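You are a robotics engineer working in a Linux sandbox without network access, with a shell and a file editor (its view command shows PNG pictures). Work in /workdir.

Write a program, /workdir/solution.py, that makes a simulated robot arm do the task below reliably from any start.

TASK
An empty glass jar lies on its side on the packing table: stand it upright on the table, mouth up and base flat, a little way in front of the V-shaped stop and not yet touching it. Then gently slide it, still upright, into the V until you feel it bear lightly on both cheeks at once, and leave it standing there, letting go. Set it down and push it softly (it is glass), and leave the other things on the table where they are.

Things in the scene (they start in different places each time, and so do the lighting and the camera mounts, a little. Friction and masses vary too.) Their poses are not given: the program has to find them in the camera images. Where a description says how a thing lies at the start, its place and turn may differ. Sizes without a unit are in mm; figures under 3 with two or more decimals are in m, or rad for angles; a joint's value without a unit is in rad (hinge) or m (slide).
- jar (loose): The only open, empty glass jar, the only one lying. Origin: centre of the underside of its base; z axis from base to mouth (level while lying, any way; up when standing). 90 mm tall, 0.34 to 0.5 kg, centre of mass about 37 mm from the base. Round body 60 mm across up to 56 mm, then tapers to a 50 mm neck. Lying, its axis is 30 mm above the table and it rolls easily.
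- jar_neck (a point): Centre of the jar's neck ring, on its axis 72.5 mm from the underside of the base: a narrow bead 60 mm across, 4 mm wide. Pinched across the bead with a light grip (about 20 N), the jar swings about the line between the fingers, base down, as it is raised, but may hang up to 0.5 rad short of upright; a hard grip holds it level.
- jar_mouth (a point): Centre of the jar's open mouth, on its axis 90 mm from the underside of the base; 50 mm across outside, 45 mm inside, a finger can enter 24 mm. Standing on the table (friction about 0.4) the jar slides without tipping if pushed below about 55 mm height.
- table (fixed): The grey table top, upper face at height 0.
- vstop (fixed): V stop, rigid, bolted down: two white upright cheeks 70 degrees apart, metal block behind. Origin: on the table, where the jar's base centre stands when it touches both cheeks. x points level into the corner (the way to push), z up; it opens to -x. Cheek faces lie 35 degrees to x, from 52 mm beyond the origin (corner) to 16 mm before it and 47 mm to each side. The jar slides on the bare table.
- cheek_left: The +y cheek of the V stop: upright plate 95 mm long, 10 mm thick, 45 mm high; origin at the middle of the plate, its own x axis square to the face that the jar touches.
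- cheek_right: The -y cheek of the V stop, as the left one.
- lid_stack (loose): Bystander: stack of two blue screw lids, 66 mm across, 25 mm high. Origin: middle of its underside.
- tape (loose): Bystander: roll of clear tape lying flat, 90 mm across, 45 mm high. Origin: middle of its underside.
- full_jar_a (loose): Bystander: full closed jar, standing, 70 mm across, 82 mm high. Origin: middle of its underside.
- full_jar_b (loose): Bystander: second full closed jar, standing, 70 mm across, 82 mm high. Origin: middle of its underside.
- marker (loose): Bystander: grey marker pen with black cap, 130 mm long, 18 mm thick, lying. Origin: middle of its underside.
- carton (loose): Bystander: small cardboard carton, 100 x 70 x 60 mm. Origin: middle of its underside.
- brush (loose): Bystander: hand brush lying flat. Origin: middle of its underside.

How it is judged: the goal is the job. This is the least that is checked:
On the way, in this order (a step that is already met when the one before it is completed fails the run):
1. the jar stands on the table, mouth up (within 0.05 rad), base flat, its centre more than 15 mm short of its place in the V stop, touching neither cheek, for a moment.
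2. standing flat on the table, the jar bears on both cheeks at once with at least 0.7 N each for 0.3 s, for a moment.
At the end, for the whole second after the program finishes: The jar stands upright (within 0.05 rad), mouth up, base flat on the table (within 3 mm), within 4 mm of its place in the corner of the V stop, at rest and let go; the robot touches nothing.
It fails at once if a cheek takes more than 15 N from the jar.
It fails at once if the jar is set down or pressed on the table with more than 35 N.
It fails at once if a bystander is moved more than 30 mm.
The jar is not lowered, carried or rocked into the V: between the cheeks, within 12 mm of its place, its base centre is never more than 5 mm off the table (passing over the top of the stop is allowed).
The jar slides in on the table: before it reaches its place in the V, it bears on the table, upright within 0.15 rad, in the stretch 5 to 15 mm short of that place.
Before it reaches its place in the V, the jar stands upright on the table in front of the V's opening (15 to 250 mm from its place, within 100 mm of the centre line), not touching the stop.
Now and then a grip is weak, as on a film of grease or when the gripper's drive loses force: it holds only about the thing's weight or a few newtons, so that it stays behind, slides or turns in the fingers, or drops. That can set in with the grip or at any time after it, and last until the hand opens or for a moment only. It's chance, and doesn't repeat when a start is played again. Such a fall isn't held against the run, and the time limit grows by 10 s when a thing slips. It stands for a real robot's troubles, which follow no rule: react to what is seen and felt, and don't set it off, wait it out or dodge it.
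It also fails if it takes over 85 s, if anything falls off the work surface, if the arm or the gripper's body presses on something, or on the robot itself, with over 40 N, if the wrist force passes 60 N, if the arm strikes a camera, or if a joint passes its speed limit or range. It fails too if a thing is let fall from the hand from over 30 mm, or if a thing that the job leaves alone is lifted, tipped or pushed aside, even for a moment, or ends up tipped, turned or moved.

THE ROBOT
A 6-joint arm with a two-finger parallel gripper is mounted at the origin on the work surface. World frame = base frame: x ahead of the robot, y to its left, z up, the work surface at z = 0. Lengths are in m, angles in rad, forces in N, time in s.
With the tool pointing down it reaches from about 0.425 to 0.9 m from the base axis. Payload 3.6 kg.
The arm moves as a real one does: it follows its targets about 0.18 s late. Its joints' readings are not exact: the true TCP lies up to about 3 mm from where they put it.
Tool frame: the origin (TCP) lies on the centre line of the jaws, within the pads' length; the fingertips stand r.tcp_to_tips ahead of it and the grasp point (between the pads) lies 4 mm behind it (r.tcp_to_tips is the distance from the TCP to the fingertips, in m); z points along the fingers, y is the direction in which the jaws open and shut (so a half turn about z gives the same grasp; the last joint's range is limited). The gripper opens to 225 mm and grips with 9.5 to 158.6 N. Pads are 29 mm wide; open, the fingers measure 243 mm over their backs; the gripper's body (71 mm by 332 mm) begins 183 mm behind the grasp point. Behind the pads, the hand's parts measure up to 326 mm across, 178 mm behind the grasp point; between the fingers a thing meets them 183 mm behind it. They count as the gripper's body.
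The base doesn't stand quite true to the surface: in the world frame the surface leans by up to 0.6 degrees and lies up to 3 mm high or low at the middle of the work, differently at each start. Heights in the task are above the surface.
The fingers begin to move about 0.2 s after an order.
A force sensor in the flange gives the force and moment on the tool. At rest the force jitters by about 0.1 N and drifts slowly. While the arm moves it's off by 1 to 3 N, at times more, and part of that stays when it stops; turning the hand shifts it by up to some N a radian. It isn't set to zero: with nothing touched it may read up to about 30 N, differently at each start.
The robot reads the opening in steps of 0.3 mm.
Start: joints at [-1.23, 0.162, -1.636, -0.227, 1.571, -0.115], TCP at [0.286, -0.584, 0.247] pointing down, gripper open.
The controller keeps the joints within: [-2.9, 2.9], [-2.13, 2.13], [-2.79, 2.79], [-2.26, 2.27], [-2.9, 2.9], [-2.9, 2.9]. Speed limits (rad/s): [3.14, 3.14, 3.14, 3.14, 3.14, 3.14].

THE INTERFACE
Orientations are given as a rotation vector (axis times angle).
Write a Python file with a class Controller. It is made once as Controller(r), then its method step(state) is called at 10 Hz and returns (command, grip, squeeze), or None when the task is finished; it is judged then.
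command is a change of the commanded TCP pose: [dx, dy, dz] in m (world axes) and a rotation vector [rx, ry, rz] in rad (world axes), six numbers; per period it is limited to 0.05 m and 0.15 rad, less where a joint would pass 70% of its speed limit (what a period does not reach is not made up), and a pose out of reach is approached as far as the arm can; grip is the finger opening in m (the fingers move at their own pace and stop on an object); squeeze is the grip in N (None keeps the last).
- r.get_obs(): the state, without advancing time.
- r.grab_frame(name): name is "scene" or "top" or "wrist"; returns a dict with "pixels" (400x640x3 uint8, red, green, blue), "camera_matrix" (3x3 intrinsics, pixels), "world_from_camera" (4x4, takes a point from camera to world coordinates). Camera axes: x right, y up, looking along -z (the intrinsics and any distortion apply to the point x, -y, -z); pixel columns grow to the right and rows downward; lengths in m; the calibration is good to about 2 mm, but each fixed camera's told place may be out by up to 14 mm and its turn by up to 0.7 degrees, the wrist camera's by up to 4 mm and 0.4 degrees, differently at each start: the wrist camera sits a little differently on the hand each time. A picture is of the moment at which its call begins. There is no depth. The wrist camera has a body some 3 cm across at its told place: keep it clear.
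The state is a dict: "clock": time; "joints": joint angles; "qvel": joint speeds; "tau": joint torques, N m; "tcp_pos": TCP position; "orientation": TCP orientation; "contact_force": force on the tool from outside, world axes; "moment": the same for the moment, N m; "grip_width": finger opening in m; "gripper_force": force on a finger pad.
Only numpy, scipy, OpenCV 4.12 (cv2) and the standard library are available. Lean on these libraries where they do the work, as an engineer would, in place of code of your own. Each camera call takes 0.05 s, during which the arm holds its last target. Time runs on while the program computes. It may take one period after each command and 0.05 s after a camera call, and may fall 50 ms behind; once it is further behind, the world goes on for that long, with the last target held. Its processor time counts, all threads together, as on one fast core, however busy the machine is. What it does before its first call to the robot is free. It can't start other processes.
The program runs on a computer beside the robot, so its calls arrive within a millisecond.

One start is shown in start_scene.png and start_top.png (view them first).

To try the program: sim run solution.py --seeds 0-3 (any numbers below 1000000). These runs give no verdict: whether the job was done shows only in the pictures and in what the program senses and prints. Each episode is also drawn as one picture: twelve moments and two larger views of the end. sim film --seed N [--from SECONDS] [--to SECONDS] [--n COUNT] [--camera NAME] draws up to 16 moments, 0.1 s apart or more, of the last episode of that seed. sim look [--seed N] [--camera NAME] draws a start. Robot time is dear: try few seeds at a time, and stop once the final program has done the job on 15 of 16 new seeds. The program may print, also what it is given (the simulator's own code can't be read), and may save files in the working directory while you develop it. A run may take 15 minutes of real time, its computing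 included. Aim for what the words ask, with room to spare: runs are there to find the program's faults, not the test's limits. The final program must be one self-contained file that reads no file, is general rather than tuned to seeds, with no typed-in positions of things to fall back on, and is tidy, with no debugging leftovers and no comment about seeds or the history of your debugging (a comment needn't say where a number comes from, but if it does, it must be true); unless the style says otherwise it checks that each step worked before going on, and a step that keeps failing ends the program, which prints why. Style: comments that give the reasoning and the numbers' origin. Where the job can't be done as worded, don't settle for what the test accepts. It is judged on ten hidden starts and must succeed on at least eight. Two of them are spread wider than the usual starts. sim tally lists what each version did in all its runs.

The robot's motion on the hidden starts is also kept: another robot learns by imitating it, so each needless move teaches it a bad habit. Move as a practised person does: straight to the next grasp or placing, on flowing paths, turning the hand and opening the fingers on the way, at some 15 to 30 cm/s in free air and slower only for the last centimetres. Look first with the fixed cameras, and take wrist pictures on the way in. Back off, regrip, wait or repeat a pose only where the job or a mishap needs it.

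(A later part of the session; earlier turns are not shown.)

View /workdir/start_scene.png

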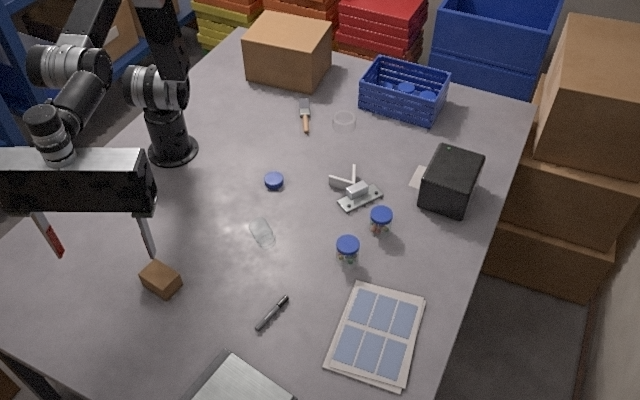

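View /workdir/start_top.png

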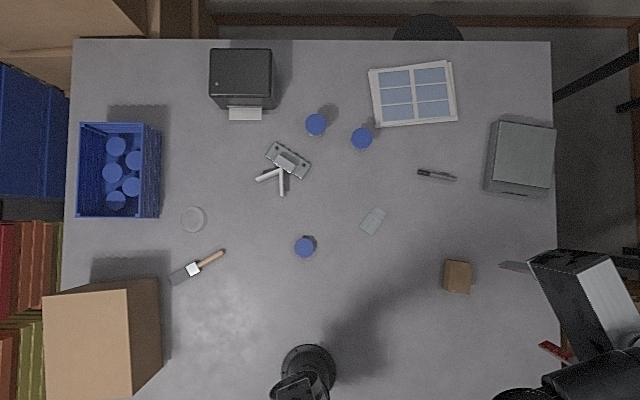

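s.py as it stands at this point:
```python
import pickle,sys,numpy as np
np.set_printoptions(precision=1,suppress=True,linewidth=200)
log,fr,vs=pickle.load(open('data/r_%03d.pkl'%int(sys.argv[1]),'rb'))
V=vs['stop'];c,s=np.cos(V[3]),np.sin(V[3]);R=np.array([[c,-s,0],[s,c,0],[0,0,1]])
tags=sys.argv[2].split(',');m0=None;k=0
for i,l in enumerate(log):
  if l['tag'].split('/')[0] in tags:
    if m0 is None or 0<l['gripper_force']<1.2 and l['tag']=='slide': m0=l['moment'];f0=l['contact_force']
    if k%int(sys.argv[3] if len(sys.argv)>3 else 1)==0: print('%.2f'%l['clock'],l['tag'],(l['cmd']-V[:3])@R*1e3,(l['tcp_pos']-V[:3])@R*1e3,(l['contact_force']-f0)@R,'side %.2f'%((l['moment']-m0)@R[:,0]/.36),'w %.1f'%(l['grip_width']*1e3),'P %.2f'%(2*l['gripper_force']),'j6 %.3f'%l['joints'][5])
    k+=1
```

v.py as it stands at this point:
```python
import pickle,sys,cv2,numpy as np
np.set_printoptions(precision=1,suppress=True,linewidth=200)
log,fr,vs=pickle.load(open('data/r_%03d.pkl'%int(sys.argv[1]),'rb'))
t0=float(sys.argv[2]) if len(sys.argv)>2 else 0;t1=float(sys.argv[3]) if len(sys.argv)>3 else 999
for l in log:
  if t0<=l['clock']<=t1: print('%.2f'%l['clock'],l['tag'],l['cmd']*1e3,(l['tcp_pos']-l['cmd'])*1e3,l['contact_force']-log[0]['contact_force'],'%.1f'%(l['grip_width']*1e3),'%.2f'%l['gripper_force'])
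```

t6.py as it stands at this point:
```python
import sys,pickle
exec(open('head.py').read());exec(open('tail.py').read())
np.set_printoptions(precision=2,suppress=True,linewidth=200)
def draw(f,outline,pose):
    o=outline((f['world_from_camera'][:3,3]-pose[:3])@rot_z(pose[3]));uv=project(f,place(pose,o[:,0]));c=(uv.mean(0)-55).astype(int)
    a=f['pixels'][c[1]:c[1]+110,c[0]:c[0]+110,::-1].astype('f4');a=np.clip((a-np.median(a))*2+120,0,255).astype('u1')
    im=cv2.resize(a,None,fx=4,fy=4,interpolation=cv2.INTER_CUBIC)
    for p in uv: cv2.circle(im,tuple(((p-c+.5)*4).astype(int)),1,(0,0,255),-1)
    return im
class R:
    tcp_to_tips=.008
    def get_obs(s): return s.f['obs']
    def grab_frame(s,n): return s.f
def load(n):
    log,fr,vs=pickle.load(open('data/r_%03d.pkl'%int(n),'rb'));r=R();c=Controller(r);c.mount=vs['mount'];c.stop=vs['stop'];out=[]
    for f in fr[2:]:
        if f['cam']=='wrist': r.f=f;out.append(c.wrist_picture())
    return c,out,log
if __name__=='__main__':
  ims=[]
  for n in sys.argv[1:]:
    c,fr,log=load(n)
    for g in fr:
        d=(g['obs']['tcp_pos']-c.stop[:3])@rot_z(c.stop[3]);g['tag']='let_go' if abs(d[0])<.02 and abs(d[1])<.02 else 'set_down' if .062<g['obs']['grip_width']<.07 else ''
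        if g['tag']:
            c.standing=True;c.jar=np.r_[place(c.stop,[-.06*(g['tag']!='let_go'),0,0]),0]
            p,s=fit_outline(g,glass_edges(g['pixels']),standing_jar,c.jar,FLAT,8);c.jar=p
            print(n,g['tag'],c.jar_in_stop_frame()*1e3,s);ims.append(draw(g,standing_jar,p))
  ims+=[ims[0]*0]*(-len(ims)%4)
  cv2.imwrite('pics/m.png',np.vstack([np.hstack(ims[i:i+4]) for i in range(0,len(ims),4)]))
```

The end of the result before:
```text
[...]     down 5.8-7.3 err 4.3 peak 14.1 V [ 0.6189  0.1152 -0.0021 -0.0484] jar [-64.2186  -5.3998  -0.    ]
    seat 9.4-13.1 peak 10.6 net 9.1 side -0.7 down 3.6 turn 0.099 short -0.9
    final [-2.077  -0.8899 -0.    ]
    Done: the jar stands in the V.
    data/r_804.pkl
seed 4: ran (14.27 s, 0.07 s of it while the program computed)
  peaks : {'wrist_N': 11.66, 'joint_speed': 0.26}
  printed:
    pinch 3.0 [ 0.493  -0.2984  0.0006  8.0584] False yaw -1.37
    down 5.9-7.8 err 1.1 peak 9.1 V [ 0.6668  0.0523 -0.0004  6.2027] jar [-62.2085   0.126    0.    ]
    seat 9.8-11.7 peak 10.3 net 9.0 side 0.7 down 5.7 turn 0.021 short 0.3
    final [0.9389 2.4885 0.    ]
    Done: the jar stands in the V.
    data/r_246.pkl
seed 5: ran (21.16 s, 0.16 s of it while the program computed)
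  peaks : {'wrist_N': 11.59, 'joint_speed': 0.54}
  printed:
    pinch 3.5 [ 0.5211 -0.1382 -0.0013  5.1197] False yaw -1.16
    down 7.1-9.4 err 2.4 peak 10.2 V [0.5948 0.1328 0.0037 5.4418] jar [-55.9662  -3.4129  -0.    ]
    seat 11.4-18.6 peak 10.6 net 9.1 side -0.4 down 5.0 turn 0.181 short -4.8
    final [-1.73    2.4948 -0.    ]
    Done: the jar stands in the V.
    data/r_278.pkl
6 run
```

```bash
cd /workdir; python3 s.py 278 slide,seat 2;echo; python3 s.py 804 seat; python3 v.py 444 3 7.6
```

```bash
cd /workdir; ls -t pics | head -7; python3 t6.py 278 958 804 246 448 444; cp pics/$(ls -t pics | grep '_5.png' | head -1) pics/f.png
```

View /workdir/pics/f.png

```text
9.36 slide [-58.9  -6.   62.3] [-58.8  -5.4  72. ] [0. 0. 0.] side 0.00 w 65.9 P 0.00 j6 2.592
9.61 slide [-48.9  -5.4  61. ] [-59.1  -6.   67. ] [-0.1 -1.  -0.4] side -0.24 w 67.9 P 0.00 j6 2.565
9.81 slide [-38.9  -4.8  61. ] [-54.8  -7.   60.3] [-0.8 -0.4 -0.9] side 0.01 w 67.9 P 0.00 j6 2.522
10.01 slide [-28.9  -4.2  61. ] [-44.3  -7.1  59.4] [0. 0. 0.] side 0.00 w 68.1 P 1.22 j6 2.503
10.21 slide [-18.9  -3.6  61. ] [-31.6  -3.6  62. ] [0. 0. 0.] side 0.00 w 68.1 P 1.19 j6 2.488
10.41 slide [-10.6  -3.1  61. ] [-21.7  -3.5  61.8] [0. 0. 0.] side 0.00 w 68.1 P 1.44 j6 2.474
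10.61 slide [-5.3 -2.7 61. ] [-12.9  -3.1  61.7] [0. 0. 0.] side 0.00 w 68.1 P 1.42 j6 2.462
10.81 slide [-1.9 -2.5 61. ] [-6.8 -2.9 61.6] [0. 0. 0.] side 0.00 w 68.1 P 1.44 j6 2.454
11.01 slide [ 0.3 -2.4 61. ] [-2.8 -2.6 61.6] [0. 0. 0.] side 0.00 w 68.1 P 1.45 j6 2.449
11.21 slide [ 1.7 -2.3 61. ] [-0.2 -2.5 61.5] [0. 0. 0.] side 0.00 w 68.1 P 1.46 j6 2.446
11.41 seat/seat [ 2.4 -2.3 61. ] [ 1.5 -2.4 61.6] [0.1 0.  0.3] side 0.02 w 68.1 P 1.46 j6 2.444
11.61 seat/seat [ 2.9 -2.2 61. ] [ 2.4 -2.4 61.5] [0.1 0.2 0.3] side 0.02 w 68.1 P 1.46 j6 2.442
11.81 seat/seat [ 3.4 -2.2 61. ] [ 3.  -2.3 61.5] [-0.  -0.6 -0.1] side -0.04 w 68.1 P 1.46 j6 2.442
12.01 seat/seat [ 3.9 -2.2 61. ] [ 3.5 -2.3 61.5] [-0.1 -0.1  0.1] side 0.01 w 68.1 P 1.46 j6 2.441
12.21 seat/seat [ 4.4 -2.1 61. ] [ 4.  -2.3 61.6] [ 0.2 -0.2  0.2] side 0.01 w 68.1 P 1.46 j6 2.440
12.41 seat/seat [ 4.9 -2.1 61. ] [ 4.4 -2.3 61.5] [-1.4 -1.2  1.4] side -0.69 w 68.1 P 3.13 j6 2.440
12.61 seat/seat [ 5.1 -2.1 61. ] [ 4.7 -2.3 61.4] [-4.3 -2.4  3.2] side -2.04 w 68.1 P 5.93 j6 2.438
12.81 seat/seat [ 5.2 -2.1 61. ] [ 4.8 -2.4 61.3] [-5.3 -3.1  4.3] side -2.61 w 68.1 P 7.04 j6 2.436
13.01 seat/seat [ 5.3 -2.1 61. ] [ 4.9 -2.4 61.3] [-5.5 -3.3  4.3] side -2.57 w 68.1 P 7.27 j6 2.432
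13.21 seat/seat [ 5.5 -2.1 61. ] [ 5.  -2.3 61.3] [-5.7 -3.1  4.2] side -2.60 w 68.1 P 7.48 j6 2.427
13.41 seat/seat [ 5.7 -2.1 61. ] [ 5.2 -2.3 61.4] [-5.7 -3.6  4.5] side -3.03 w 68.1 P 7.65 j6 2.422
13.61 seat/seat [ 5.9 -2.  61. ] [ 5.4 -2.3 61.4] [-6.6 -3.5  5. ] side -3.20 w 68.1 P 8.35 j6 2.417
13.81 seat/seat [ 6. -2. 61.] [ 5.6 -2.2 61.4] [-6.5 -3.8  5.4] side -3.36 w 68.1 P 8.93 j6 2.412
14.01 seat/seat [ 6.2 -2.  61. ] [ 5.7 -2.2 61.4] [-7.3 -3.9  6.4] side -3.50 w 68.1 P 9.42 j6 2.406
14.21 seat/seat [ 6.4 -2.  61. ] [ 5.8 -2.1 61.4] [-7.5 -4.1  6.3] side -3.74 w 68.1 P 9.53 j6 2.399
14.41 seat/seat [ 6.5 -2.  61. ] [ 6.  -2.1 61.4] [-7.2 -3.9  6.1] side -3.72 w 68.1 P 9.30 j6 2.393
14.61 seat/seat [ 6.8 -2.  61. ] [ 6.1 -2.3 61.3] [-6.2 -3.4  5. ] side -3.02 w 68.1 P 8.17 j6 2.386
14.81 seat/seat [ 7. -2. 61.] [ 6.4 -2.3 61.3] [-6.8 -4.3  5.7] side -3.43 w 68.1 P 8.97 j6 2.380
15.01 seat/seat [ 7.2 -2.  61. ] [ 6.5 -2.3 61.2] [-7.4 -4.2  6.4] side -3.79 w 68.1 P 9.37 j6 2.374
15.21 seat/seat [ 7.3 -2.  61. ] [ 6.7 -2.3 61.2] [-7.7 -4.7  6.2] side -3.75 w 68.1 P 9.60 j6 2.367
15.41 seat/seat [ 7.4 -1.9 61. ] [ 6.8 -2.3 61.3] [-7.3 -4.4  5.9] side -3.80 w 68.1 P 9.45 j6 2.360
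15.61 seat/seat [ 7.6 -1.9 61. ] [ 7.  -2.3 61.3] [-7.4 -4.4  5.7] side -3.78 w 68.1 P 9.33 j6 2.354
15.81 seat/seat [ 7.7 -1.9 61. ] [ 7.2 -2.2 61.3] [-7.3 -4.5  6. ] side -3.97 w 68.1 P 9.51 j6 2.347
16.01 seat/seat [ 7.8 -1.9 61. ] [ 7.3 -2.2 61.3] [-7.4 -4.6  5.9] side -4.00 w 68.1 P 9.52 j6 2.340
16.21 seat/seat [ 8.  -1.9 61. ] [ 7.5 -2.2 61.3] [-7.2 -4.6  6.1] side -3.97 w 68.1 P 9.58 j6 2.332
16.41 seat/seat [ 8.1 -1.9 61. ] [ 7.6 -2.2 61.3] [-7.2 -4.8  5.8] side -4.09 w 68.1 P 9.46 j6 2.325
16.61 seat/seat [ 8.3 -1.9 61. ] [ 7.7 -2.1 61.3] [-7.  -4.5  5.7] side -4.09 w 68.1 P 9.47 j6 2.318
16.81 seat/seat [ 8.4 -1.9 61. ] [ 7.9 -2.1 61.3] [-7.2 -5.1  6.3] side -4.15 w 68.1 P 9.40 j6 2.311
17.01 seat/seat [ 8.5 -1.9 61. ] [ 8.1 -2.1 61.4] [-7.5 -4.5  6.7] side -4.30 w 68.1 P 9.56 j6 2.303
17.21 seat/seat [ 8.7 -1.9 61. ] [ 8.2 -2.1 61.3] [-7.3 -4.7  5.7] side -4.38 w 68.1 P 9.58 j6 2.296
17.41 seat/seat [ 8.9 -1.9 61. ] [ 8.3 -2.2 61.3] [-6.1 -3.8  5.1] side -3.48 w 68.1 P 8.09 j6 2.288
17.61 seat/seat [ 9.1 -1.8 61. ] [ 8.5 -2.2 61.3] [-6.8 -4.3  5.5] side -3.78 w 68.1 P 8.85 j6 2.280
17.81 seat/seat [ 9.3 -1.8 61. ] [ 8.7 -2.2 61.3] [-7.2 -4.7  5.4] side -4.19 w 68.1 P 9.35 j6 2.274
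18.01 seat/seat [ 9.4 -1.8 61. ] [ 8.8 -2.2 61.2] [-7.8 -4.1  6.2] side -3.78 w 68.1 P 10.00 j6 2.266
18.21 seat/seat [ 9.4 -1.8 61. ] [ 8.9 -2.1 61.3] [-8.6 -2.8  5.6] side -2.32 w 68.1 P 10.32 j6 2.259
18.41 seat/seat [ 9.4 -1.8 61. ] [ 8.9 -1.9 61.4] [-9.3 -1.2  5.4] side -0.86 w 68.1 P 10.51 j6 2.254

9.43 seat/seat [ 2.3 -1.3 61. ] [ 1.2 -1.7 61.6] [0. 0. 0.] side 0.00 w 68.1 P 1.62 j6 1.597
9.53 seat/seat [ 2.6 -1.3 61. ] [ 1.8 -1.6 61.5] [ 0.4 -0.3  0.1] side -0.07 w 68.1 P 1.61 j6 1.597
9.62 seat/seat [ 2.8 -1.3 61. ] [ 2.2 -1.6 61.6] [0.4 0.1 0.1] side -0.08 w 68.1 P 1.71 j6 1.597
9.72 seat/seat [ 3.1 -1.3 61. ] [ 2.4 -1.6 61.4] [-0.8 -0.6  0.5] side -0.69 w 68.1 P 2.79 j6 1.597
9.82 seat/seat [ 3.3 -1.2 61. ] [ 2.5 -1.6 61.3] [-1.8 -1.1  0.7] side -1.24 w 68.1 P 3.89 j6 1.597
9.93 seat/seat [ 3.4 -1.2 61. ] [ 2.7 -1.6 61.3] [-2.7 -1.7  1.2] side -1.81 w 68.1 P 5.10 j6 1.596
10.03 seat/seat [ 3.5 -1.2 61. ] [ 2.8 -1.6 61.2] [-3.6 -2.   1.4] side -2.15 w 68.1 P 5.85 j6 1.594
10.12 seat/seat [ 3.6 -1.2 61. ] [ 2.9 -1.6 61.2] [-3.9 -2.   1.4] side -2.33 w 68.1 P 6.16 j6 1.592
10.22 seat/seat [ 3.7 -1.2 61. ] [ 3.  -1.6 61.1] [-3.9 -2.3  1.7] side -2.43 w 68.1 P 6.33 j6 1.589
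10.32 seat/seat [ 3.8 -1.2 61. ] [ 3.1 -1.6 61.1] [-4.5 -2.6  1.4] side -2.49 w 68.1 P 6.44 j6 1.585
10.43 seat/seat [ 4.  -1.2 61. ] [ 3.1 -1.6 61. ] [-4.7 -2.8  1.3] side -2.58 w 68.1 P 6.56 j6 1.582
10.53 seat/seat [ 4.1 -1.2 61. ] [ 3.2 -1.6 61. ] [-4.8 -2.5  1.5] side -2.68 w 68.1 P 6.72 j6 1.579
10.62 seat/seat [ 4.2 -1.2 61. ] [ 3.4 -1.7 61. ] [-4.8 -2.7  1.2] side -2.81 w 68.1 P 6.92 j6 1.575
10.72 seat/seat [ 4.4 -1.2 61. ] [ 3.5 -1.8 61. ] [-3.8 -2.4  0.9] side -2.58 w 68.1 P 6.44 j6 1.573
10.82 seat/seat [ 4.5 -1.1 61. ] [ 3.7 -1.9 61.1] [-5.1 -2.8  1.8] side -2.92 w 68.1 P 7.20 j6 1.570
10.93 seat/seat [ 4.6 -1.1 61. ] [ 3.8 -1.9 61.1] [-5.7 -3.1  2.1] side -3.30 w 68.1 P 7.90 j6 1.567
11.03 seat/seat [ 4.7 -1.1 61. ] [ 4. -2. 61.] [-6.1 -3.5  2.3] side -3.61 w 68.1 P 8.52 j6 1.565
11.12 seat/seat [ 4.9 -1.1 61. ] [ 3.9 -2.  61. ] [-4.9 -2.6  1.6] side -3.04 w 68.1 P 7.42 j6 1.562
11.22 seat/seat [ 5.1 -1.1 61. ] [ 4.  -2.  60.9] [-5.5 -3.   2.1] side -3.29 w 68.1 P 7.80 j6 1.559
11.32 seat/seat [ 5.2 -1.1 61. ] [ 4.1 -2.  60.9] [-5.9 -3.5  1.8] side -3.56 w 68.1 P 8.22 j6 1.557
11.43 seat/seat [ 5.3 -1.1 61. ] [ 4.2 -2.  60.9] [-6.3 -3.6  2.2] side -3.74 w 68.1 P 8.69 j6 1.554
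11.53 seat/seat [ 5.4 -1.1 61. ] [ 4.3 -2.  60.8] [-6.7 -3.8  2.3] side -3.97 w 68.1 P 9.12 j6 1.551
11.62 seat/seat [ 5.5 -1.1 61. ] [ 4.4 -2.  60.8] [-7.  -3.8  2.4] side -4.10 w 68.1 P 9.44 j6 1.548
11.72 seat/seat [ 5.5 -1.1 61. ] [ 4.5 -2.  60.8] [-7.1 -4.   2.8] side -4.24 w 68.1 P 9.60 j6 1.544
11.82 seat/seat [ 5.6 -1.  61. ] [ 4.5 -2.  60.7] [-7.1 -4.2  2.5] side -4.31 w 68.1 P 9.64 j6 1.541
11.93 seat/seat [ 5.7 -1.  61. ] [ 4.5 -1.9 60.7] [-6.9 -4.   2.7] side -4.27 w 68.1 P 9.59 j6 1.537
12.03 seat/seat [ 5.7 -1.  61. ] [ 4.7 -2.  60.7] [-7.  -4.2  2.5] side -4.28 w 68.1 P 9.51 j6 1.534
12.12 seat/seat [ 5.8 -1.  61. ] [ 4.7 -1.9 60.8] [-6.9 -4.1  2.6] side -4.28 w 68.1 P 9.46 j6 1.530
12.22 seat/seat [ 5.9 -1.  61. ] [ 4.8 -1.9 60.7] [-7.1 -4.   2.8] side -4.28 w 68.1 P 9.47 j6 1.526
12.32 seat/seat [ 5.9 -1.  61. ] [ 4.9 -1.9 60.8] [-6.6 -4.   2.7] side -4.24 w 68.1 P 9.47 j6 1.522
12.43 seat/seat [ 6. -1. 61.] [ 4.9 -1.9 60.8] [-6.7 -4.5  2.6] side -4.38 w 68.1 P 9.47 j6 1.519
12.53 seat/seat [ 6.1 -1.  61. ] [ 5.  -1.9 60.8] [-7.1 -4.3  2.8] side -4.38 w 68.1 P 9.53 j6 1.515
12.62 seat/seat [ 6.1 -1.  61. ] [ 5.  -1.9 60.7] [-7.  -4.2  2.7] side -4.15 w 68.1 P 9.60 j6 1.511
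12.72 seat/seat [ 6.1 -1.  61. ] [ 5.1 -1.9 60.7] [-7.5 -2.8  3. ] side -3.25 w 68.1 P 10.02 j6 1.508
12.82 seat/seat [ 6.1 -1.  61. ] [ 5.1 -1.8 60.7] [-8.2 -2.   3.2] side -2.19 w 68.1 P 10.32 j6 1.504
12.93 seat/seat [ 6.1 -1.  61. ] [ 5.1 -1.8 60.7] [-8.5 -0.9  3.3] side -1.25 w 68.1 P 10.64 j6 1.501
13.03 seat/seat [ 6.1 -1.  61. ] [ 5.1 -1.8 60.7] [-8.4 -0.5  3.4] side -0.79 w 68.1 P 10.62 j6 1.500
3.07 pinch/pinch/wait [ 445.8 -155.2   27.1] [ 1.2 -1.9  5.2] [-3.7 -1.1 -0.1] 80.1 0.00
3.17 pinch/pinch/wait [ 445.8 -155.2   27.1] [ 0.8 -1.3  2.7] [-3.4 -0.9  0.3] 80.1 0.00
3.27 pinch/pinch/wait [ 445.8 -155.2   27.1] [ 0.6 -0.8  1.6] [-3.4 -0.5  0.7] 71.7 0.00
3.37 carry [ 445.8 -155.2   31.6] [ 0.4 -0.5 -3.4] [-2.5 -1.3  0.5] 59.3 15.87
3.47 carry [ 445.8 -155.2   40.6] [  0.4  -0.5 -12.5] [-4.5 -1.9  2.6] 59.3 12.00
3.57 carry [ 445.8 -155.2   49.6] [ -0.9   0.3 -21.3] [-1.5 -2.7 -0.6] 59.3 11.99
3.67 carry [ 445.8 -155.2   58.6] [ -4.4   2.2 -27.1] [-4.7 -1.4 -4.9] 59.0 12.01
3.77 carry [ 445.8 -155.2   67.6] [ -4.2   2.  -28.1] [-3.2 -0.9 -3.6] 59.0 12.00
3.87 carry [ 445.8 -155.2   76.6] [ -4.    1.9 -28.5] [-3.9 -1.5 -3.8] 59.0 12.00
3.97 carry [ 451.3 -151.2   85.9] [ -9.2  -2.2 -28.9] [-4.  -1.2 -4.7] 59.0 12.00
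4.07 carry [ 461.9 -142.9   92.2] [-19.4 -10.2 -26.4] [-4.3 -1.4 -2.9] 59.0 12.00
4.17 carry [ 476.9 -129.3   95.5] [-31.3 -21.4 -20.9] [-5.5 -2.6 -2.8] 58.7 12.00
4.27 carry [ 494.3 -108.8   95.6] [-41.2 -36.3 -13.6] [-3.6 -3.6 -5. ] 58.7 11.99
4.37 carry [507.6 -84.2  95.6] [-40.9 -51.3  -5. ] [-2.6 -3.   1.2] 58.2 11.92
4.47 carry [513.7 -57.   95.6] [-31.  -63.2  -0.6] [-2.5 -2.9 -3.2] 58.2 12.06
4.57 get_clear/go [517.9 -36.2 100.1] [-21.1 -63.   -4. ] [ 0.2 -3.4 -3. ] 57.1 14.60
4.67 get_clear/go [520.3 -22.  109.1] [-13.7 -52.9 -12.5] [-0.1 -1.8 -5.8] 57.1 13.97
4.77 get_clear/go [521.1 -14.3 122.6] [ -8.3 -37.8 -23.6] [-1.4  0.1 -3.3] 57.1 13.94
4.87 get_clear/go [520.3 -13.2 134. ] [ -4.1 -21.  -31. ] [-1.   0.8 -2.6] 65.6 0.00
4.97 get_clear/go [517.9 -18.6 142.4] [ -0.1  -3.5 -30.5] [-2.2 -0.6 -0.3] 77.0 0.00
5.07 get_clear/go [514.2 -30.7 147.8] [  4.3  14.  -24.9] [-2.4  0.6  0.5] 79.8 0.00
5.17 get_clear/go [509.2 -49.4 150. ] [  8.3  32.9 -17.3] [-2.   1.7  1.1] 80.1 0.00
5.27 get_clear/go [504.5 -68.2 150. ] [10.5 45.1 -9.5] [-1.4  2.  -0.4] 80.1 0.00
5.37 get_clear/go [500.9 -82.6 150. ] [10.9 45.1 -4.1] [-2.4 -0.4  1. ] 80.1 0.00
5.47 get_clear/go [498.4 -92.7 150. ] [10.2 37.8 -0.9] [-2.7 -1.   0.5] 80.1 0.00
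5.57 get_clear/go [497.  -98.4 150. ] [ 9.2 27.3  1.5] [-0.1 -0.7  1.3] 80.1 0.00
5.67 get_clear/go [496.8 -99.2 150. ] [ 7.4 14.9  3. ] [-2.2 -2.4  0.1] 80.1 0.00
5.77 search/wait [496.8 -99.2 150. ] [4.7 6.1 2.9] [-2.6 -1.7  0.2] 80.1 0.00
5.87 search/wait [496.8 -99.2 150. ] [2.4 2.  1.9] [-2.2 -1.4  0.2] 80.1 0.00
5.97 reach [506.5 -74.1 162.1] [ -8.5 -24.7 -10.8] [-3.  -0.8  0.1] 80.1 0.00
6.25 reach [514.6 -53.1 161.1] [-18.2 -45.2 -10.8] [-1.9 -5.5  2.7] 80.1 0.00
6.40 reach [517.9 -44.6 155.9] [-18.7 -36.8  -1.9] [-2.3 -1.3  0.6] 80.1 0.00
6.50 reach [519.6 -40.3 146.2] [-13.8 -26.9  12.2] [-0.7 -1.2  2.6] 80.1 0.00
6.60 reach [519.6 -40.2 132.1] [-10.1 -14.   24.1] [-3.5  1.1 -2.2] 80.1 0.00
6.70 reach [519.6 -40.2 116.1] [-2.2 -6.9 37.2] [-1.  -1.6  4.4] 80.1 0.00
6.80 reach [519.6 -40.2 100.6] [ 1.8 -3.6 43.6] [-1.4  0.7  0.3] 80.1 0.00
6.90 reach [519.6 -40.2  88.1] [ 2.2 -2.3 41.7] [-1.  -0.6  0.2] 80.1 0.00
7.00 reach [519.6 -40.2  78.7] [ 2.4 -1.8 36.2] [-1.5 -0.8  0. ] 80.1 0.00
7.10 reach [519.6 -40.2  72.2] [ 2.3 -1.7 28.9] [-1.8 -0.   0.2] 80.1 0.00
7.20 reach [519.6 -40.2  68.8] [ 2.3 -1.6 21. ] [-2.  -0.2 -0.9] 80.1 0.00
7.30 reach [519.6 -40.2  68.5] [ 2.2 -1.6 12.8] [-1.3 -1.7 -0.6] 80.1 0.00
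7.40 pinch/pinch/wait [519.6 -40.2  68.5] [ 1.7 -1.2  6.7] [-1.2 -1.2 -0.2] 80.1 0.00
7.50 pinch/pinch/wait [519.6 -40.2  68.5] [ 1.1 -0.9  3.3] [-1.3 -0.7  0.6] 80.1 0.00
7.60 pinch/pinch/wait [519.6 -40.2  68.5] [ 0.7 -0.6  1.9] [-1.1 -0.5  0.3] 80.1 0.00
```

```text
film_35_5.png
film_35_4.png
film_35_3.png
film_35_2.png
film_35_1.png
film_35_0.png
m.png
278 set_down [-55.97  -3.41  -0.  ] 0.6757582885969688
278 let_go [-1.73  2.49 -0.  ] 0.6574483763303557
958 set_down [-63.84  -3.47   0.  ] 0.5759578598867252
958 let_go [-3.37  0.52  0.  ] 0.6866298668553672
804 set_down [-64.22  -5.4   -0.  ] 0.5862124664491607
804 let_go [-2.08 -0.89 -0.  ] 0.7449130055662384
246 set_down [-62.21   0.13   0.  ] 0.7322497995745267
246 let_go [0.94 2.49 0.  ] 0.7604715552160988
448 set_down [-59.21  -5.55   0.  ] 0.6980975982558799
448 let_go [-1.81 -0.27 -0.  ] 0.7389983417888624
444 set_down [-60.28   0.08   0.  ] 0.8075645697552223
444 let_go [-2.47 -0.22 -0.  ] 0.8758382338309014
```

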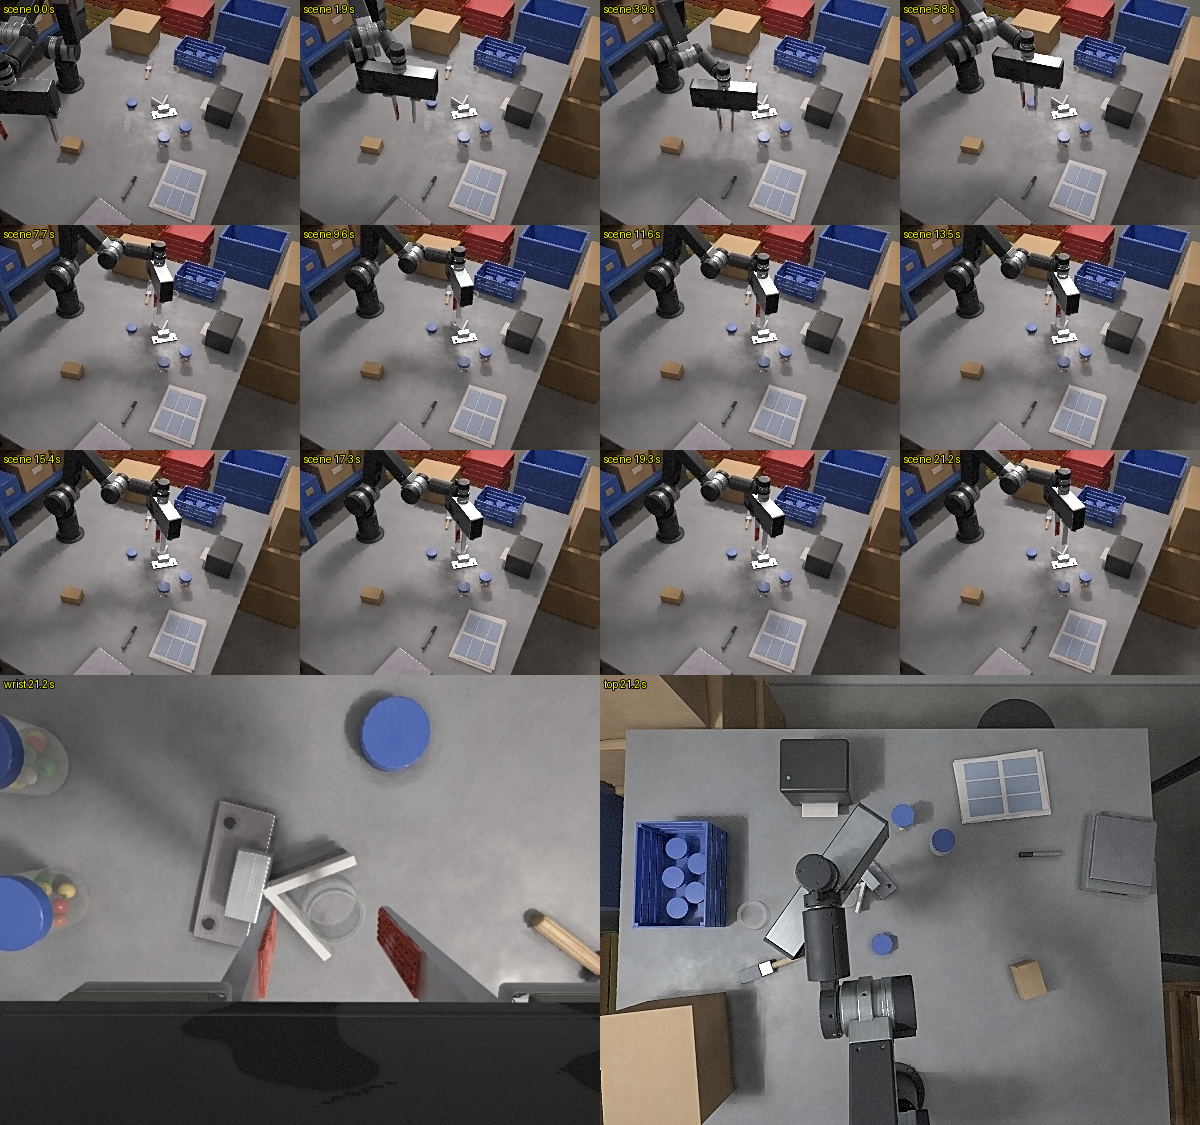

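```bash
cd /workdir; sim film --seed 1 --from 3.3 --to 5.2 --n 16 --camera wrist; cp pics/$(ls -t pics | head -1) pics/f.png; cat > t7.py <<'E'
import sys
exec(open('t6.py').read().split("if __name__")[0])
ims=[]
for n in sys.argv[1:]:
    c,fr,log=load(n)
    print(n,'widths',sorted({round(l['grip_width']*1e3,1) for l in log if l['tag']=='carry'}))
    for g in fr:
        d=(g['obs']['tcp_pos']-c.stop[:3])@rot_z(c.stop[3])
        if np.linalg.norm(d[:2])<.14:
            p,s=fit_outline(g,white_edges(g['pixels']),cheek_tops,c.stop,FREE,10);print('  %.2f'%g['obs']['clock'],p*1e3,round(s,2))
            if .062<g['obs']['grip_width']<.07:
                uv=project(g,place(p,cheek_tops(0)[:,0]));o=(uv.mean(0)-70).astype(int)
                im=cv2.resize(g['pixels'][o[1]:o[1]+140,o[0]:o[0]+140,::-1],None,fx=4,fy=4,interpolation=cv2.INTER_CUBIC)
                for q in uv: cv2.circle(im,tuple(((q-o+.5)*4).astype(int)),1,(0,0,255),-1)
                ims.append(im)
ims+=[ims[0]*0]*(-len(ims)%3)
cv2.imwrite('pics/m.png',np.vstack([np.hstack(ims[i:i+3]) for i in range(0,len(ims),3)]))
E
python3 t7.py 278 958 804 246 448 444; sim tally | tail -20
```

View /workdir/pics/f.png

View /workdir/pics/m.png

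```text
picture: /workdir/pics/part_0_1.png
278 widths [59.3]
  6.76 [ 595.74  132.89   -0.89 5439.25] 0.65
  6.91 [ 595.35  132.64    1.4  5434.2 ] 0.72
  9.36 [ 592.08  133.12    8.77 5442.62] 0.66
  19.81 [ 596.17  132.7    -2.5  5441.78] 0.67
958 widths [59.0, 59.3]
  5.94 [558.09 277.09   1.12 -69.62] 0.77
  6.09 [557.88 276.37   2.32 -65.76] 0.69
  7.74 [558.23 276.13   2.21 -64.97] 0.72
  13.69 [558.29 276.26   0.25 -67.  ] 0.69
804 widths [59.0, 59.3]
  5.47 [618.31 115.62  -3.35 -48.38] 0.72
  5.62 [618.52 115.5   -3.42 -48.83] 0.82
  7.28 [618.85 115.19  -3.53 -48.19] 0.85
  14.32 [618.94 115.11  -5.14 -48.95] 0.7
246 widths [59.3]
  5.42 [ 665.95   52.52   -0.76 6200.89] 0.52
  5.58 [ 666.26   52.08   -0.27 6202.1 ] 0.66
  5.72 [ 666.65   52.4    -1.56 6202.88] 0.64
  7.78 [ 666.68   52.23   -1.58 6202.59] 0.63
  12.93 [ 666.66   51.5    -2.03 6204.06] 0.6
448 widths [59.3]
  5.73 [652.78 183.04  -2.59 -57.59] 0.81
  5.88 [653.26 182.75  -3.37 -58.21] 0.84
  7.33 [653.42 181.99  -3.05 -57.71] 0.86
  12.98 [653.09 181.52  -3.16 -58.88] 0.78
444 widths [58.2, 58.7, 59.0, 59.3]
  9.10 [494.06 220.51  -2.4  192.3 ] 0.75
  9.25 [494.26 220.06  -1.53 192.5 ] 0.74
  11.60 [494.96 220.12  -2.35 192.77] 0.77
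  16.65 [494.9  219.46  -2.37 192.09] 0.69
version 1, grab.py: 20 runs, on seeds 0-19; peak wrist force 0 N, highest fall 0 mm, largest shift of a thing to be left alone 0 mm
version 2, ex1.py: 2 runs, on seeds 0-1; peak wrist force 0 N, highest fall 0 mm, largest shift of a thing to be left alone 0 mm
version 3, ex1b.py: 2 runs, on seeds 0-1; peak wrist force 47 N, highest fall 0 mm, largest shift of a thing to be left alone 0 mm
version 4, try.py: 1 runs, on seeds 0; peak wrist force 11 N, highest fall 0 mm, largest shift of a thing to be left alone 0 mm
version 5, try.py: 1 runs, on seeds 0; peak wrist force 20 N, highest fall 0 mm, largest shift of a thing to be left alone 0 mm
version 6, try.py: 3 runs, on seeds 0-2; peak wrist force 25 N, highest fall 0 mm, largest shift of a thing to be left alone 0 mm
version 7, try.py: 6 runs, on seeds 0-5; peak wrist force 12 N, highest fall 14 mm, largest shift of a thing to be left alone 0 mm
The program as it stands hasn't run.
```

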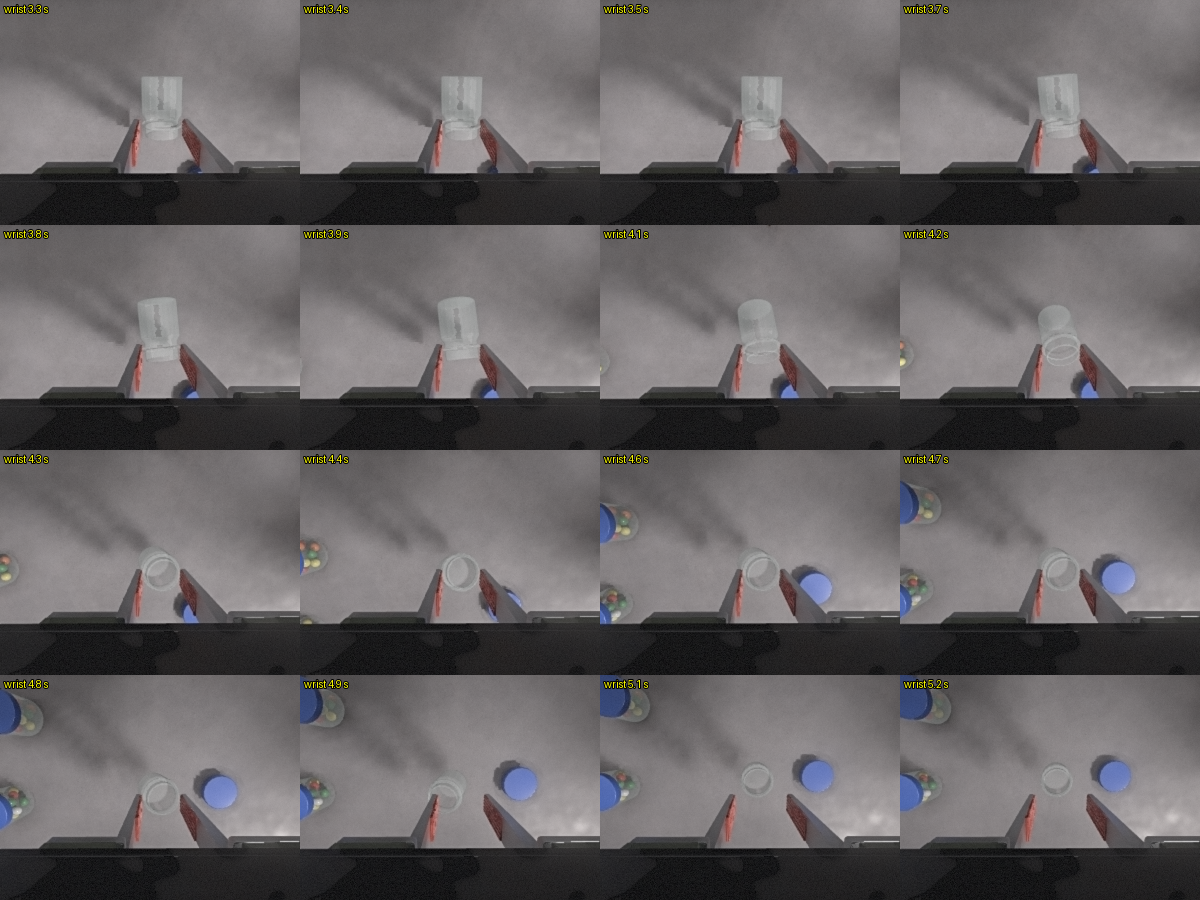

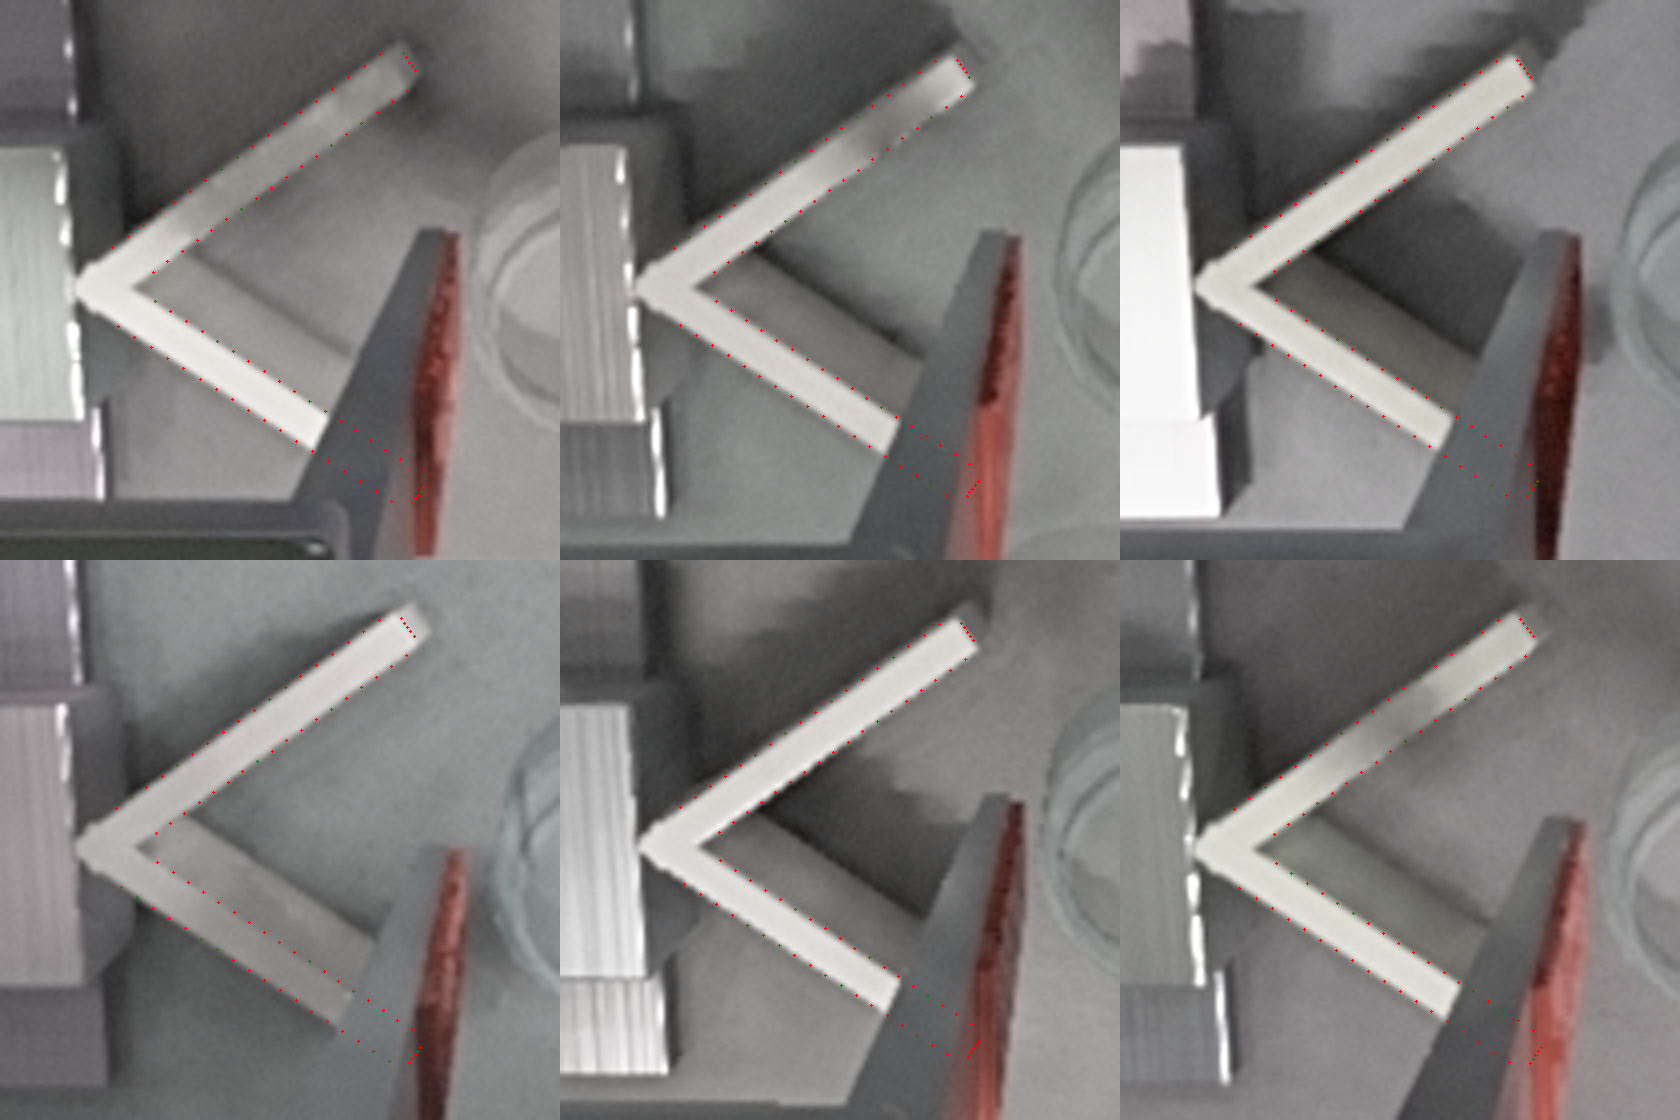

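```bash
cd /workdir; cat > t8.py <<'E'
exec(open('t6.py').read().split("if __name__")[0])
F=[]
for n in (958,804,246,448,444,2,3,4):
    c,fr,log=load(n);g=fr[-1]
    p,s=fit_outline(g,white_edges(g['pixels']),cheek_tops,c.stop-[0,0,.0015,0],FLAT,0);F.append((g,np.r_[p[:3]+[0,0,0],0]))
# mean rectified picture on the mouth plane, camera side up
acc=[];
for g,p in F:
    eye=g['world_from_camera'][:3,3]-p[:3];a=np.arctan2(eye[1],eye[0]);u=np.arange(-.05,.05,.00025);X,Y=np.meshgrid(-u,-u,indexing='ij')
    P=place(np.r_[p[:3],a],np.dstack([X,Y,X*0+.09]));im=sample(g['pixels'],project(g,P)).astype('f4');acc.append(np.clip((im-np.median(im[120:300,120:300]))*4+128,0,255))
    print(eye*1e3)
m=np.mean(acc,0)
g,p=F[-1];eye=g['world_from_camera'][:3,3]-p[:3];e=np.array([np.hypot(*eye[:2]),0,eye[2]]);o=standing_jar(e)[:,0];q=e+(o-e)*((e[2]-.09)/(e[2]-o[:,2]))[:,None]
m2=m.copy()
for x,y,_ in q: cv2.circle(m2,(int((.05-y)/.00025),int((.05-x)/.00025)),1,(255,0,0),-1)
t=acc+[m,m2];cv2.imwrite('pics/m.png',np.vstack([np.hstack(t[:5]),np.hstack(t[5:])])[...,::-1].astype('u1'))
E
python3 t8.py
```

View /workdir/pics/m.png

```text
[ 27.86 -87.3  406.74]
[ 36.76 -80.01 410.66]
[ 21.19 -75.09 413.11]
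[ 31.87 -83.52 412.2 ]
[ 39.2  -77.19 410.69]
[ 30.57 -83.28 413.29]
[ 25.34 -87.14 407.54]
[ 44.23 -76.78 412.24]
```

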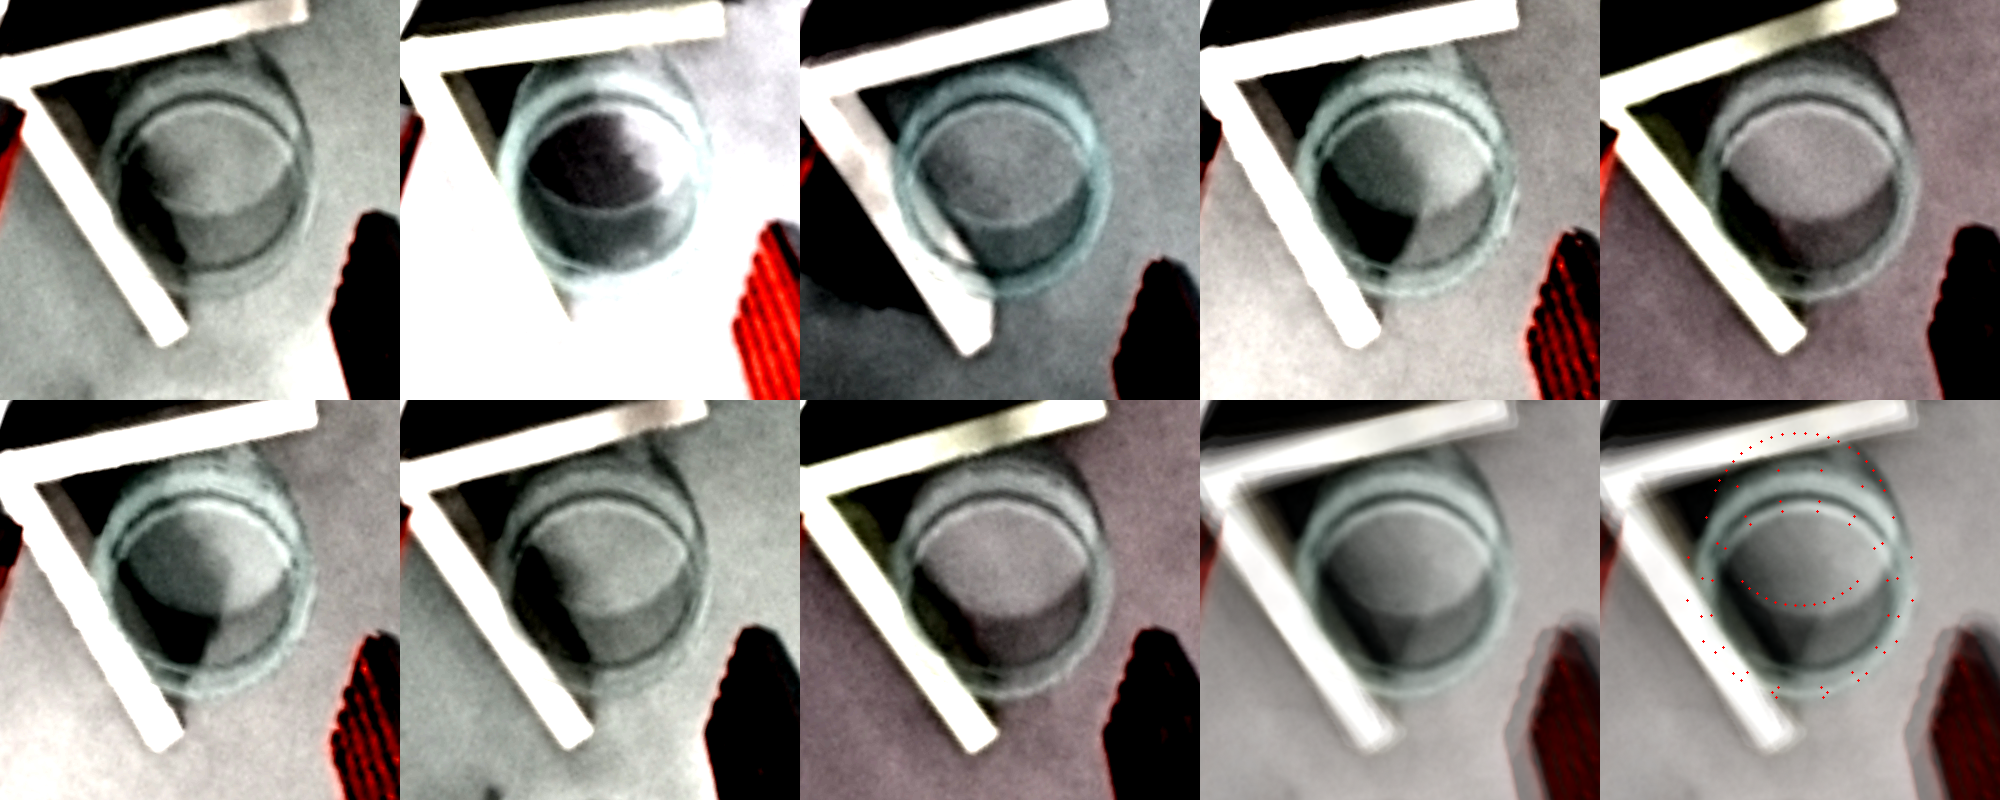

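```bash
cd /workdir; cat > t9.py <<'E'
exec(open('t6.py').read().split("if __name__")[0])
def ring(h,r):
    a=np.arange(48)*2*np.pi/48;rad=np.stack([np.cos(a),np.sin(a),0*a],1)
    return lambda e: np.stack([h*UP+r*rad,np.cross(UP,rad),rad],1)
def dark(px,w=2.,c=.03):
    im=cv2.GaussianBlur(np.log(cv2.cvtColor(px,cv2.COLOR_RGB2GRAY)+np.float32(8)),(0,0),.7)
    return lambda uv,n: np.tanh((np.minimum(sample(im,uv+w*n),sample(im,uv-w*n))-sample(im,uv))/c)
def dark2(px,w=2.,c=.04):
    im=cv2.GaussianBlur(np.log(cv2.cvtColor(px,cv2.COLOR_RGB2GRAY)+np.float32(8)),(0,0),.7)
    return lambda uv,n: np.tanh(((sample(im,uv+w*n)+sample(im,uv-w*n))/2-sample(im,uv))/c)
for n in (958,804,246,448,444,278,2,3,4):
    c,fr,log=load(n)
    for g in fr:
        d=(g['obs']['tcp_pos']-c.stop[:3])@rot_z(c.stop[3])
        k='final' if g is fr[-1] else 'down' if .062<g['obs']['grip_width']<.07 else ''
        if not k: continue
        V,_=fit_outline(g,white_edges(g['pixels']),cheek_tops,c.stop*[1,1,0,1]+[0,0,-.002 if n==278 else c.stop[2]-.0015*(n>9),0],FLAT,0)
        j=np.r_[place(V,[-.06*(k=='down'),0,0]),0];o=[]
        for e,ol in((glass_edges(g['pixels']),standing_jar),(dark(g['pixels']),ring(.072,.0225)),(dark2(g['pixels']),ring(.072,.0225)),(dark2(g['pixels']),ring(.072,.022))):
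            p,s=fit_outline(g,e,ol,j,FLAT,16);_,s2=fit_outline(g,e,ol,j+[-.05,-.08,0,0],FLAT,30);o.append('%s %.2f/%.2f'%(((p-V)[:3]@rot_z(V[3]))[:2]*1e3,s,s2))
        print(n,k,'%.1f'%(d[0]*1e3),*['%-28s'%x for x in o])
E
python3 t9.py
```

```text
958 down -59.4 [-63.76  -3.48] 0.59/0.11    [-63.91  -4.92] 0.08/-0.06   [-61.06  -4.39] 0.36/0.13    [-64.82  -4.92] 0.29/0.15   
958 final 6.3 [-3.05  0.93] 0.69/0.17      [-2.57 -1.24] 0.16/-0.04     [-3.04 -1.06] 0.53/0.11      [-3.93 -1.56] 0.56/0.10     
804 down -59.3 [-64.14  -5.63] 0.59/0.23    [-61.85  -5.83] 0.08/-0.07   [-62.09  -5.41] 0.38/0.18    [-60.63  -5.88] 0.32/0.18   
804 final 6.4 [-1.51  0.28] 0.75/0.06      [  0.4  -11.87] -0.10/-0.09  [-2.9  -1.61] 0.62/0.11      [-3.8  -2.02] 0.57/0.11     
246 down -59.5 [-62.31   0.22] 0.72/0.07    [-62.82   0.61] 0.15/-0.04   [-62.82   0.82] 0.50/0.19    [-62.01   2.31] 0.13/0.16   
246 final 4.7 [0.79 4.97] 0.75/0.06        [2.01 0.45] 0.05/-0.06       [2.11 1.03] 0.39/0.12        [3.08 1.28] 0.33/0.11       
448 down -59.3 [-59.19  -5.29] 0.69/0.14    [-59.51  -5.74] 0.34/-0.08   [-59.31  -5.36] 0.53/0.07    [-57.9  -5.3] 0.34/0.09     
448 final 5.8 [-1.81  0.44] 0.74/0.16      [  0.2  -12.34] -0.11/-0.03  [-2.32 -1.22] 0.48/0.20      [-1.09  0.72] -0.11/0.18    
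444 down -59.7 [-60.52   0.48] 0.81/0.12    [-58.89   0.16] 0.30/-0.10   [-59.81   0.22] 0.52/0.03    [-61.16  -0.28] 0.36/0.07   
444 final 5.6 [-2.49  0.28] 0.87/0.08      [-1.72 -0.97] 0.17/-0.06     [-2.42 -0.66] 0.51/0.08      [-2.76 -0.61] 0.40/0.09     
278 down -58.8 [-57.95  -3.01] 0.72/0.09    [-57.33  -2.03] 0.42/-0.16   [-57.94  -1.83] 0.61/0.19    [-57.15  -1.48] 0.37/0.11   
278 final 9.9 [-3.11  2.28] 0.71/0.33      [-1.93 -1.72] 0.33/-0.05     [-2.09 -1.3 ] 0.59/0.35      [-2.98 -2.27] 0.49/0.34     
2 down -57.3 [-58.06  -5.95] 0.71/0.22    [-58.35  -6.28] 0.26/-0.07   [-58.6   -5.99] 0.50/0.08    [-56.61  -5.75] 0.33/0.09   
2 final 5.1 [-0.43  0.63] 0.77/0.14      [-1.19 -1.24] -0.01/-0.03    [-0.78 -0.87] 0.55/0.23      [-2.06  3.98] 0.60/0.20     
3 down -58.9 [-62.72  -1.18] 0.62/0.12    [-61.1   -1.86] 0.18/-0.07   [-63.21  -1.88] 0.48/0.14    [-60.07  -1.61] 0.38/0.17   
3 final 10.3 [-1.94  1.57] 0.70/0.15      [-0.6  -1.12] 0.14/-0.10     [-0.59 -0.65] 0.53/0.19      [-1.66 -1.2 ] 0.42/0.07     
4 down -59.6 [-59.42   0.73] 0.84/0.12    [-58.11   0.37] 0.20/-0.09   [-59.78   5.61] 0.43/0.08    [-58.8    0.39] 0.13/0.07   
4 final 10.4 [-0.63  0.54] 0.78/0.02      [-0.02 -1.18] 0.21/-0.05     [ 0.13 -0.6 ] 0.59/0.05      [-0.29 -0.37] 0.38/0.05
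```

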